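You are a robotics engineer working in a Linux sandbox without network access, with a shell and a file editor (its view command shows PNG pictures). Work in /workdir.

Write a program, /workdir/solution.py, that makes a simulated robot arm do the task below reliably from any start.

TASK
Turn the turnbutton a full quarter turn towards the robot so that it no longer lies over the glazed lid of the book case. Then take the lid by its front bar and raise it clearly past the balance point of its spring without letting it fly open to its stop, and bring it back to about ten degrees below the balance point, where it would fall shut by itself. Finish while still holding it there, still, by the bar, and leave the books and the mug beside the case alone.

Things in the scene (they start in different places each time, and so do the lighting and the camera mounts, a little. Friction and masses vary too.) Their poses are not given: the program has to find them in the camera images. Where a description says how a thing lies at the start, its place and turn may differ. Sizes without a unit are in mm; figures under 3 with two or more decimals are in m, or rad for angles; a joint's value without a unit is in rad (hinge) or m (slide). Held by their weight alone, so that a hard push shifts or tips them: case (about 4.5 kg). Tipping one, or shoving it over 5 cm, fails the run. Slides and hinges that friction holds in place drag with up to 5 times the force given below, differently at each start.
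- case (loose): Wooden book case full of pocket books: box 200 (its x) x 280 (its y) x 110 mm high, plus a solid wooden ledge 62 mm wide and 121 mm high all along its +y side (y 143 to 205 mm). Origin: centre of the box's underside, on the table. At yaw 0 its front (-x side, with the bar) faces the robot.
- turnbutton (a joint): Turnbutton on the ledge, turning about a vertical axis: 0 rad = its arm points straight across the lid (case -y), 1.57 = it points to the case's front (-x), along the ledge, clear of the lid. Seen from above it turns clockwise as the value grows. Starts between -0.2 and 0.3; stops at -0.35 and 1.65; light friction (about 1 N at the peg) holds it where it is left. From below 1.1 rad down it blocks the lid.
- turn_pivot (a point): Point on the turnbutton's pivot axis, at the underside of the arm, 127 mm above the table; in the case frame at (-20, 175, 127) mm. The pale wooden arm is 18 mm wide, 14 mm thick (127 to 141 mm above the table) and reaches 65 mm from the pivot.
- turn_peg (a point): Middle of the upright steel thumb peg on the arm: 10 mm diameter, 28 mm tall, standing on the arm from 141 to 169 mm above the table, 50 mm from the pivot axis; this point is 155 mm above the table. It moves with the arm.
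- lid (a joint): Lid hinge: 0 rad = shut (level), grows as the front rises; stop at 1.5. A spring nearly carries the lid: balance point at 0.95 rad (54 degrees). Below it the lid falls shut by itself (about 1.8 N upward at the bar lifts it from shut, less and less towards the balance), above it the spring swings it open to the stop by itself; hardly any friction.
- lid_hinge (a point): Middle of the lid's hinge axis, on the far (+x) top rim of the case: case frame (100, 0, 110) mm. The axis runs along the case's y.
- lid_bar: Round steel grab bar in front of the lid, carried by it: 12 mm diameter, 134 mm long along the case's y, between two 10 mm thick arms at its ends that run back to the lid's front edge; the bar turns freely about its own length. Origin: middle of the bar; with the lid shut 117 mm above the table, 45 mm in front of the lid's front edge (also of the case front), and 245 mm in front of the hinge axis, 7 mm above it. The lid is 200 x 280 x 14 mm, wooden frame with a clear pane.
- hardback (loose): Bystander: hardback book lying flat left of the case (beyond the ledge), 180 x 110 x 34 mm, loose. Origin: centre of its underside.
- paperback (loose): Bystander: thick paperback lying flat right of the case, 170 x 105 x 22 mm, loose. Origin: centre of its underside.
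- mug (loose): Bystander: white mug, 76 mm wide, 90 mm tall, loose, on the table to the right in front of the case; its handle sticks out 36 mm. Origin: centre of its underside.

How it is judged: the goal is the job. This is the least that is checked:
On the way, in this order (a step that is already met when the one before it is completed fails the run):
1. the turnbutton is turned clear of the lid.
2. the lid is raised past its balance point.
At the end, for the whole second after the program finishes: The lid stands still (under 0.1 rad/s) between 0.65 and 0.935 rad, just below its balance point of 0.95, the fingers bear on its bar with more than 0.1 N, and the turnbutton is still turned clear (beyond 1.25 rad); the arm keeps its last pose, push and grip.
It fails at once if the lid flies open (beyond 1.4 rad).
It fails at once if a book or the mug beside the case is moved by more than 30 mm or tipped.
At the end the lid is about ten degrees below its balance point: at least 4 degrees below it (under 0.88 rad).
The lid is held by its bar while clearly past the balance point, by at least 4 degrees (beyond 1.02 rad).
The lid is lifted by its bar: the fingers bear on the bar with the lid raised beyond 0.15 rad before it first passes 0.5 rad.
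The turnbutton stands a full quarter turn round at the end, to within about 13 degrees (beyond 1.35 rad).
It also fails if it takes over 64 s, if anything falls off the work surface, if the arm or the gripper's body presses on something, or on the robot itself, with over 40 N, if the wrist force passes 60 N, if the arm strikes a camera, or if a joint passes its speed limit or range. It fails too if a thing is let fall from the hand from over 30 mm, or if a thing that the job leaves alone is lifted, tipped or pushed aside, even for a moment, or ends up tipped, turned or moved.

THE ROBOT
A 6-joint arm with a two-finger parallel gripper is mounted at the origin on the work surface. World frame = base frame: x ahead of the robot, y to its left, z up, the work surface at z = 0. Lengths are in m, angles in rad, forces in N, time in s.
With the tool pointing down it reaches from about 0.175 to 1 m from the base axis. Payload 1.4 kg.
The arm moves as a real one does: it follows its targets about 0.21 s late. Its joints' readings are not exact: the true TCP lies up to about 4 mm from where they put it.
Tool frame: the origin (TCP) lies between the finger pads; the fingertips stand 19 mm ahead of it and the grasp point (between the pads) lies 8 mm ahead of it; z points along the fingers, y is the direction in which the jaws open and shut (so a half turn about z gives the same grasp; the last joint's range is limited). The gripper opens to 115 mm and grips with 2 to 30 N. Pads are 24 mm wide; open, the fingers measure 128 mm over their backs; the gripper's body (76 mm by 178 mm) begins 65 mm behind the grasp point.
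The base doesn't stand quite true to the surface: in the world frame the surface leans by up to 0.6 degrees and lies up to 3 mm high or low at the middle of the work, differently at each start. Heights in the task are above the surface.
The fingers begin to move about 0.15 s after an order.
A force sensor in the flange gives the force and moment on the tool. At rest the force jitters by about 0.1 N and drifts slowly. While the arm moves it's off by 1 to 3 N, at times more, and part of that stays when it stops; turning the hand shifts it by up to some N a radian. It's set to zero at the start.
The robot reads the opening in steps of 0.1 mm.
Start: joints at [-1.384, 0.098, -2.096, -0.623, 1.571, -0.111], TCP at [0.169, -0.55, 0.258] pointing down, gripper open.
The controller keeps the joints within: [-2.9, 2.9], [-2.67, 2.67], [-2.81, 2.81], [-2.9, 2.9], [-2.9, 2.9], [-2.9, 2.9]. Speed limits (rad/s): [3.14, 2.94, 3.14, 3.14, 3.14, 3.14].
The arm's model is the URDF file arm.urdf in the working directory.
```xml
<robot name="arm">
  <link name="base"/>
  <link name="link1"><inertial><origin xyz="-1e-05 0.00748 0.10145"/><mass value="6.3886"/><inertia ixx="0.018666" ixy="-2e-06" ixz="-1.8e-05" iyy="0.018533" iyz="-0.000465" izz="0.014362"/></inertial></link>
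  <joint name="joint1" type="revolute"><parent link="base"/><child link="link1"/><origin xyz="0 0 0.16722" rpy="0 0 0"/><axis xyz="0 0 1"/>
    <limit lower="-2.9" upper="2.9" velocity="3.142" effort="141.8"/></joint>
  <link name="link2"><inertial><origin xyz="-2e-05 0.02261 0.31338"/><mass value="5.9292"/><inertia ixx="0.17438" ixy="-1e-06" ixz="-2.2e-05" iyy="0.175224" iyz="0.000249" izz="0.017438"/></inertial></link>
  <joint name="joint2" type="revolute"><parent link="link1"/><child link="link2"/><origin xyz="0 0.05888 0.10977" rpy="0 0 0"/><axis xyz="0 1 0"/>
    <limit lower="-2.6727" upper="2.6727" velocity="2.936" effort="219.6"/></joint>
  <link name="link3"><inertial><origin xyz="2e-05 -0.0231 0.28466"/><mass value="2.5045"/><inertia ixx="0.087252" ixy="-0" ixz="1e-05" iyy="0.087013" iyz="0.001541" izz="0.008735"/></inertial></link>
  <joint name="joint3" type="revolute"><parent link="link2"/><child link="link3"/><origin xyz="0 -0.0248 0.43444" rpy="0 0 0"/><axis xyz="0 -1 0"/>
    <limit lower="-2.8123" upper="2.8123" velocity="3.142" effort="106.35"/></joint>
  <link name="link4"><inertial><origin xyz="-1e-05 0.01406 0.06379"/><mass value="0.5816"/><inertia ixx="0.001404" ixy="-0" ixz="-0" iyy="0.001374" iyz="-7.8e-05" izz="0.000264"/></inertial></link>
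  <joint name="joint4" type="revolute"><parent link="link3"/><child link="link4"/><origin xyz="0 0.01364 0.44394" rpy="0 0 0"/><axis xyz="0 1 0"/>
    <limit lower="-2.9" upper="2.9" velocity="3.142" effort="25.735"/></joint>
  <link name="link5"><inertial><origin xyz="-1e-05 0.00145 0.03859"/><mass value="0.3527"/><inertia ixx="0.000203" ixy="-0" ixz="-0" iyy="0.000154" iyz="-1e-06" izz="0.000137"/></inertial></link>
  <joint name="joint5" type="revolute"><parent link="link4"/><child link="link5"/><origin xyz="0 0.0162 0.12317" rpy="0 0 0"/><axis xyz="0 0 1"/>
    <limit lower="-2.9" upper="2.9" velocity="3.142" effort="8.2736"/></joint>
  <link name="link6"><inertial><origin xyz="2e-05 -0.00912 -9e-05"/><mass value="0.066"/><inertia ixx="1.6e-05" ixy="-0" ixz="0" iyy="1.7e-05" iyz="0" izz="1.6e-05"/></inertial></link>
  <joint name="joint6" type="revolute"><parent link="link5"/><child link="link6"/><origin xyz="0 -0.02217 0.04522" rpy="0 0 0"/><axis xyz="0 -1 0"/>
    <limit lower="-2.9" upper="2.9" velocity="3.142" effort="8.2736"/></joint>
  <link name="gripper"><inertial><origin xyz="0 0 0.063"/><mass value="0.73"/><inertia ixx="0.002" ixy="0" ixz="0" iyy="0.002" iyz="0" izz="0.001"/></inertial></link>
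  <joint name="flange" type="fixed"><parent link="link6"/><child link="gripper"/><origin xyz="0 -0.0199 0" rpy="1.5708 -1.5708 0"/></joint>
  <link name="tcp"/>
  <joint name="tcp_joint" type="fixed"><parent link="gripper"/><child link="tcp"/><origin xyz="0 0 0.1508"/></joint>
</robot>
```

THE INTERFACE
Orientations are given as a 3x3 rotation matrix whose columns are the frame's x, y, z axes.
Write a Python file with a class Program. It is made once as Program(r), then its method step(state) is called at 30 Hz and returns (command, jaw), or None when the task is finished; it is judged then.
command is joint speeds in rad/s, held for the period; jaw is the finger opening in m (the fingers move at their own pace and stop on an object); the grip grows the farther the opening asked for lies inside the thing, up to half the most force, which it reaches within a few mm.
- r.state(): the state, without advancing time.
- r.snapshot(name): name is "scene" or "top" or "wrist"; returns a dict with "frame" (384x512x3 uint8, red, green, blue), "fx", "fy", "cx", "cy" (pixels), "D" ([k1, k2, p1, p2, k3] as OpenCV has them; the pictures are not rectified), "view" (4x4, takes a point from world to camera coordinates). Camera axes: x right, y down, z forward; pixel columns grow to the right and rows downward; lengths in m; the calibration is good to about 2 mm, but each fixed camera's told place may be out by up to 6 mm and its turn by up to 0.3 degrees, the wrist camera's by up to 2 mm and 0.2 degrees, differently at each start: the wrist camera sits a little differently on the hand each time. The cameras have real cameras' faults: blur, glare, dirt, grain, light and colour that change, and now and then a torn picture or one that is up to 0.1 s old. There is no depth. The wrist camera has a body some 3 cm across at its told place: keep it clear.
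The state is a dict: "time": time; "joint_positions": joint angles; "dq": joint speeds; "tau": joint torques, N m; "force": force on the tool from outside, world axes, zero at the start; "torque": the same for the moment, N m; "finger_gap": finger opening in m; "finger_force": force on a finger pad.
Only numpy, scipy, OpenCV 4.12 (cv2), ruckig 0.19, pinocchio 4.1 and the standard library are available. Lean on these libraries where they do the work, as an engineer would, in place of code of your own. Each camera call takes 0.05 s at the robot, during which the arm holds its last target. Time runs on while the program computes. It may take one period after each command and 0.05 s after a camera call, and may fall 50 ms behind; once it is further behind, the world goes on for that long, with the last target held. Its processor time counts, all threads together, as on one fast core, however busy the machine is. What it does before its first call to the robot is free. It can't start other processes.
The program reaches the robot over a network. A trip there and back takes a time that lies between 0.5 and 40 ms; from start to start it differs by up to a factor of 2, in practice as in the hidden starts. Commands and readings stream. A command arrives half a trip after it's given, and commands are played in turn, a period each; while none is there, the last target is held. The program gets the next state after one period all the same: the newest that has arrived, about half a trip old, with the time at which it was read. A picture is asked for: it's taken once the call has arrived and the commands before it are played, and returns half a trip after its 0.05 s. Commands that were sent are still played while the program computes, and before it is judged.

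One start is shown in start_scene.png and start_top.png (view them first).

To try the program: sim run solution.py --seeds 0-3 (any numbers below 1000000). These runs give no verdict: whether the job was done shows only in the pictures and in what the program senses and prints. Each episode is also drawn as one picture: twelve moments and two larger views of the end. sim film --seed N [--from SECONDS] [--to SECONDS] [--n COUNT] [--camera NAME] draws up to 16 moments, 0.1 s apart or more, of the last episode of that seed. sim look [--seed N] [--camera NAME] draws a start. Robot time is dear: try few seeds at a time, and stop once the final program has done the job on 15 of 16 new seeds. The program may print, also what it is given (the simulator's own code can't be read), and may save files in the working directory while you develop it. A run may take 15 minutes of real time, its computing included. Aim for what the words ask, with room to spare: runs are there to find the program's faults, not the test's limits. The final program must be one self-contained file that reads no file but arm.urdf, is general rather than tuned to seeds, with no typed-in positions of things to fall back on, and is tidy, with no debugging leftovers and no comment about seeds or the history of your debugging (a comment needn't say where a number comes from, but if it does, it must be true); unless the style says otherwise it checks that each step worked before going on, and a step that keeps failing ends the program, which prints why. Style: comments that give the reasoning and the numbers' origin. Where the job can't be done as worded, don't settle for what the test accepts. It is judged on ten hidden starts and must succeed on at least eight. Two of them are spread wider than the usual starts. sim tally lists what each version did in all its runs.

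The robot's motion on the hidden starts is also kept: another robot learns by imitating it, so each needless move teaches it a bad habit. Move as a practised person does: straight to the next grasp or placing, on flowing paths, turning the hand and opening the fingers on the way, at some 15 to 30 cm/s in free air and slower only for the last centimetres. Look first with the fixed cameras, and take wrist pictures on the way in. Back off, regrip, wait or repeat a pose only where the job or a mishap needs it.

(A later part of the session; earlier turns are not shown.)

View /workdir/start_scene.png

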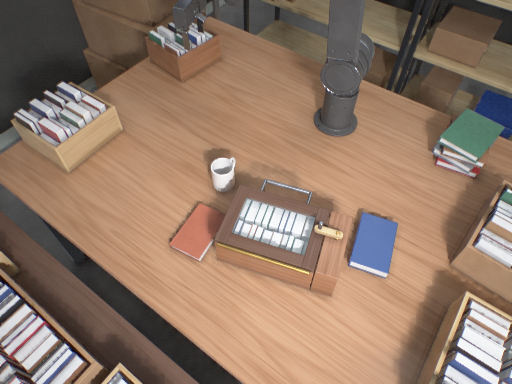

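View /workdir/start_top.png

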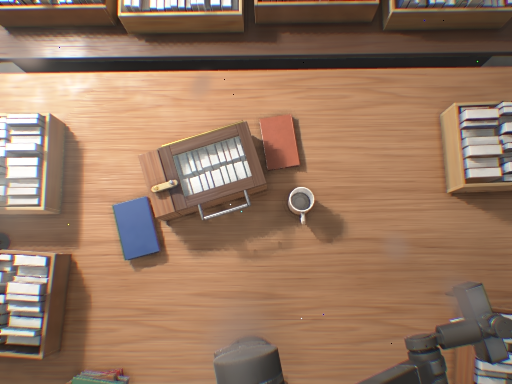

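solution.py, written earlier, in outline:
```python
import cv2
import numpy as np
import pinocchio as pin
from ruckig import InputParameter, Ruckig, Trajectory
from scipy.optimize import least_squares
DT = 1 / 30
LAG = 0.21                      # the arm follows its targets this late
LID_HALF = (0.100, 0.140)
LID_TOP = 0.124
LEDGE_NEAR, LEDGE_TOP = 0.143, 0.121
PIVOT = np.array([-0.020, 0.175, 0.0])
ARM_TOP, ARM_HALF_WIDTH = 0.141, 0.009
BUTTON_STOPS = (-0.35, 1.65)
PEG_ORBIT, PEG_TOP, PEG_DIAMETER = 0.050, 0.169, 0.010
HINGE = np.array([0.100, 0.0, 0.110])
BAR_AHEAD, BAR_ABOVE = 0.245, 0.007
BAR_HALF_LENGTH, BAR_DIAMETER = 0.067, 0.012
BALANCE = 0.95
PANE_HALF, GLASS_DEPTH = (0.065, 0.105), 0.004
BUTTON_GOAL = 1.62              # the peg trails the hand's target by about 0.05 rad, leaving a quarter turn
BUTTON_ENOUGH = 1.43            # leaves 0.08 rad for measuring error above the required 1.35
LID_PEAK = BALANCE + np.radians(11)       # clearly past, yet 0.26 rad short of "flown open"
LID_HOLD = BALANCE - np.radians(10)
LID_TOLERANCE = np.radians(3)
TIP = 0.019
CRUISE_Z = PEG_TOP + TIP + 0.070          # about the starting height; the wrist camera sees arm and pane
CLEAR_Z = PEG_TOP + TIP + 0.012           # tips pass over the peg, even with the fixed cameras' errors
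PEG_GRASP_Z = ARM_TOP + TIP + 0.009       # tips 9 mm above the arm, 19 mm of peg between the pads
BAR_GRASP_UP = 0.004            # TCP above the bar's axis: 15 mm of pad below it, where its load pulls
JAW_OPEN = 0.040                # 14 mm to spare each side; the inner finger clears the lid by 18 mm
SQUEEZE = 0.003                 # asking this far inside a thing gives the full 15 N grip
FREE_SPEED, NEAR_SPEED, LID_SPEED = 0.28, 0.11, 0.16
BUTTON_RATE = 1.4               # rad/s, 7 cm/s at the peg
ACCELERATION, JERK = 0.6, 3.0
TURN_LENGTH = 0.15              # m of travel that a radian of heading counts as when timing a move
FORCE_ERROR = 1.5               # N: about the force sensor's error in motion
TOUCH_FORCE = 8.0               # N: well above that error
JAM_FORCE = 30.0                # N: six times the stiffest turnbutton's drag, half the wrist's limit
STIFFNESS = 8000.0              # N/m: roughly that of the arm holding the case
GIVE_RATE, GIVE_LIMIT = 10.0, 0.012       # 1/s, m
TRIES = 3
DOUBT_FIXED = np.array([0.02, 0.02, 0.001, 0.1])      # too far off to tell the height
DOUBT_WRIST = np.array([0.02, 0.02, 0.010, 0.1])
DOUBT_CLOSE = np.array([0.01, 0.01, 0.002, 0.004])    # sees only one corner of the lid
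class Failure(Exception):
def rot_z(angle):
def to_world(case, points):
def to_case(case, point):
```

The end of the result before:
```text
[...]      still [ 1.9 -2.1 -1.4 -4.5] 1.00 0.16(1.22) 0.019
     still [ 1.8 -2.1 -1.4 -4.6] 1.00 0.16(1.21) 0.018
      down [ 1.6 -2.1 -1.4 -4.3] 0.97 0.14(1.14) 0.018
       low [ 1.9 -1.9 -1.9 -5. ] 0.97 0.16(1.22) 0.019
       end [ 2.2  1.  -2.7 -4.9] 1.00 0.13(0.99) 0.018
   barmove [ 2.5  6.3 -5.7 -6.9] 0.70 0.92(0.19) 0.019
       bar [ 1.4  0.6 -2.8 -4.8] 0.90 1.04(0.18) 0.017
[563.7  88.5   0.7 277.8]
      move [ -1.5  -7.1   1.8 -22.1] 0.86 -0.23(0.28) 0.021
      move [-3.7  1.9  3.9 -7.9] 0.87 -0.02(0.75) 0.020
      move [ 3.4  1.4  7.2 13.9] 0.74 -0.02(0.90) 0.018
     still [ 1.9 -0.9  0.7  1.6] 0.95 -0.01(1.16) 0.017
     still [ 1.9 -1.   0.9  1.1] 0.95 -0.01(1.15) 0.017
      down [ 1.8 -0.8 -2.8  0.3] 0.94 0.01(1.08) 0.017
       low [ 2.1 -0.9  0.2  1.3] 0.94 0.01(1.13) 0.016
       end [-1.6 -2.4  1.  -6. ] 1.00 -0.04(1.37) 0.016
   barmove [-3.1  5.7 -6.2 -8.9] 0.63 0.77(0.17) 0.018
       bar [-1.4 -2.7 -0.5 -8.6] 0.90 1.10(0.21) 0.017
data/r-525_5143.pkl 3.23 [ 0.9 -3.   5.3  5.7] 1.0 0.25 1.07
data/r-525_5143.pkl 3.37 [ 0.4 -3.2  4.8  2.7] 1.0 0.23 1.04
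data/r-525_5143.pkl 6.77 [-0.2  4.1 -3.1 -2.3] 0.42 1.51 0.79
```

```bash
cd /workdir; cat > dev/dbg.py <<'E'
import pickle,sys,cv2,glob,os,numpy as np
sys.path.insert(0,'.')
import solution
from solution import *
np.set_printoptions(precision=1,suppress=True,linewidth=190)
d=pickle.load(open(max(glob.glob('data/r*'),key=os.path.getmtime),'rb'))
sh=[s for s in d['shots'] if s['name']=='wrist'][-1];p=Picture(sh)
ls=solution.least_squares
def w(f,x,**k):
    r=ls(f,x,**k);print(r.nfev,r.status,(r.x-sh['case'])*1000,'\n',f(x,*k['args']),'\n',r.fun);return r
solution.least_squares=w
print(fit_case(p,sh['case'],DOUBT_CLOSE),to_case(sh['case'],p.eye)*1000)
E
python3 dev/dbg.py
```

View /workdir/pics/z.png

```text
10 2 [ 1.2  2.1 -3.9  3.5] 
 [-20.6   2.8   2.8   2.8   4.2   4.2   4.2   4.2   4.2   2.8  -1.4  -1.4   0.    0.    3.7 -14.3 -24.9   0.    0.    0.    0. ] 
 [-22.3  -1.3  -1.2  -1.1   0.4   0.5   0.6   0.7   0.8  -0.5  -0.4  -0.3   1.2   1.3   1.8   1.4  -1.3   0.1   0.2  -1.9   0.9]
8 2 [ 0.8  2.2 -5.2  0.1] 
 [-1.7 -0.5 -0.5 -0.5  0.   0.   0.   0.5  0.5  0.   0.   0.5  0.6  0.6  4.8  2.8 -0.6 -7.4  0.1  0.2 -1.9  0.9] 
 [-2.4 -0.2 -0.3 -0.4  0.1 -0.  -0.1  0.3  0.3 -0.4 -0.2  0.2  0.1  0.  -0.3  1.1  0.4 -3.9  0.1  0.2 -2.6  0. ]
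17 2 [-0.2  4.1 -3.1 -2.3] 
 [-0.8 -0.3 -0.3 -0.3  0.  -0.3  0.   0.5  0.  -0.3  0.   0.   0.3  0.3 -1.2  0.7  1.6 -2.4 -6.5  4.9 -0.1 -1.   4.   4.   4.   4.   4.2  4.7  5.   5.2  5.5  5.2  5.2  4.5  2.   2.1  2.4
  2.4  2.5  1.7  2.3 -0.3  0.1  0.2 -2.6  0. ] 
 [-0.5 -4.1 -4.2 -4.2 -4.  -4.4 -4.2 -3.7 -4.3 -4.6 -1.1 -1.2 -1.  -1.1  0.1  1.4  1.9 -2.7 -3.5  1.6 -0.3 -0.  -0.1 -0.2 -0.3 -0.3 -0.1  0.3  0.5  0.6  0.8  0.5  0.5 -0.3  0.4  0.3  0.5
  0.5  0.4 -0.5  0.  -0.2 -0.   0.4 -1.5 -0.6]
(array([ 0.6, -0.1,  0. ,  0. ]), np.float64(0.42105263157894735)) [-80.7  95.  297.9]
```

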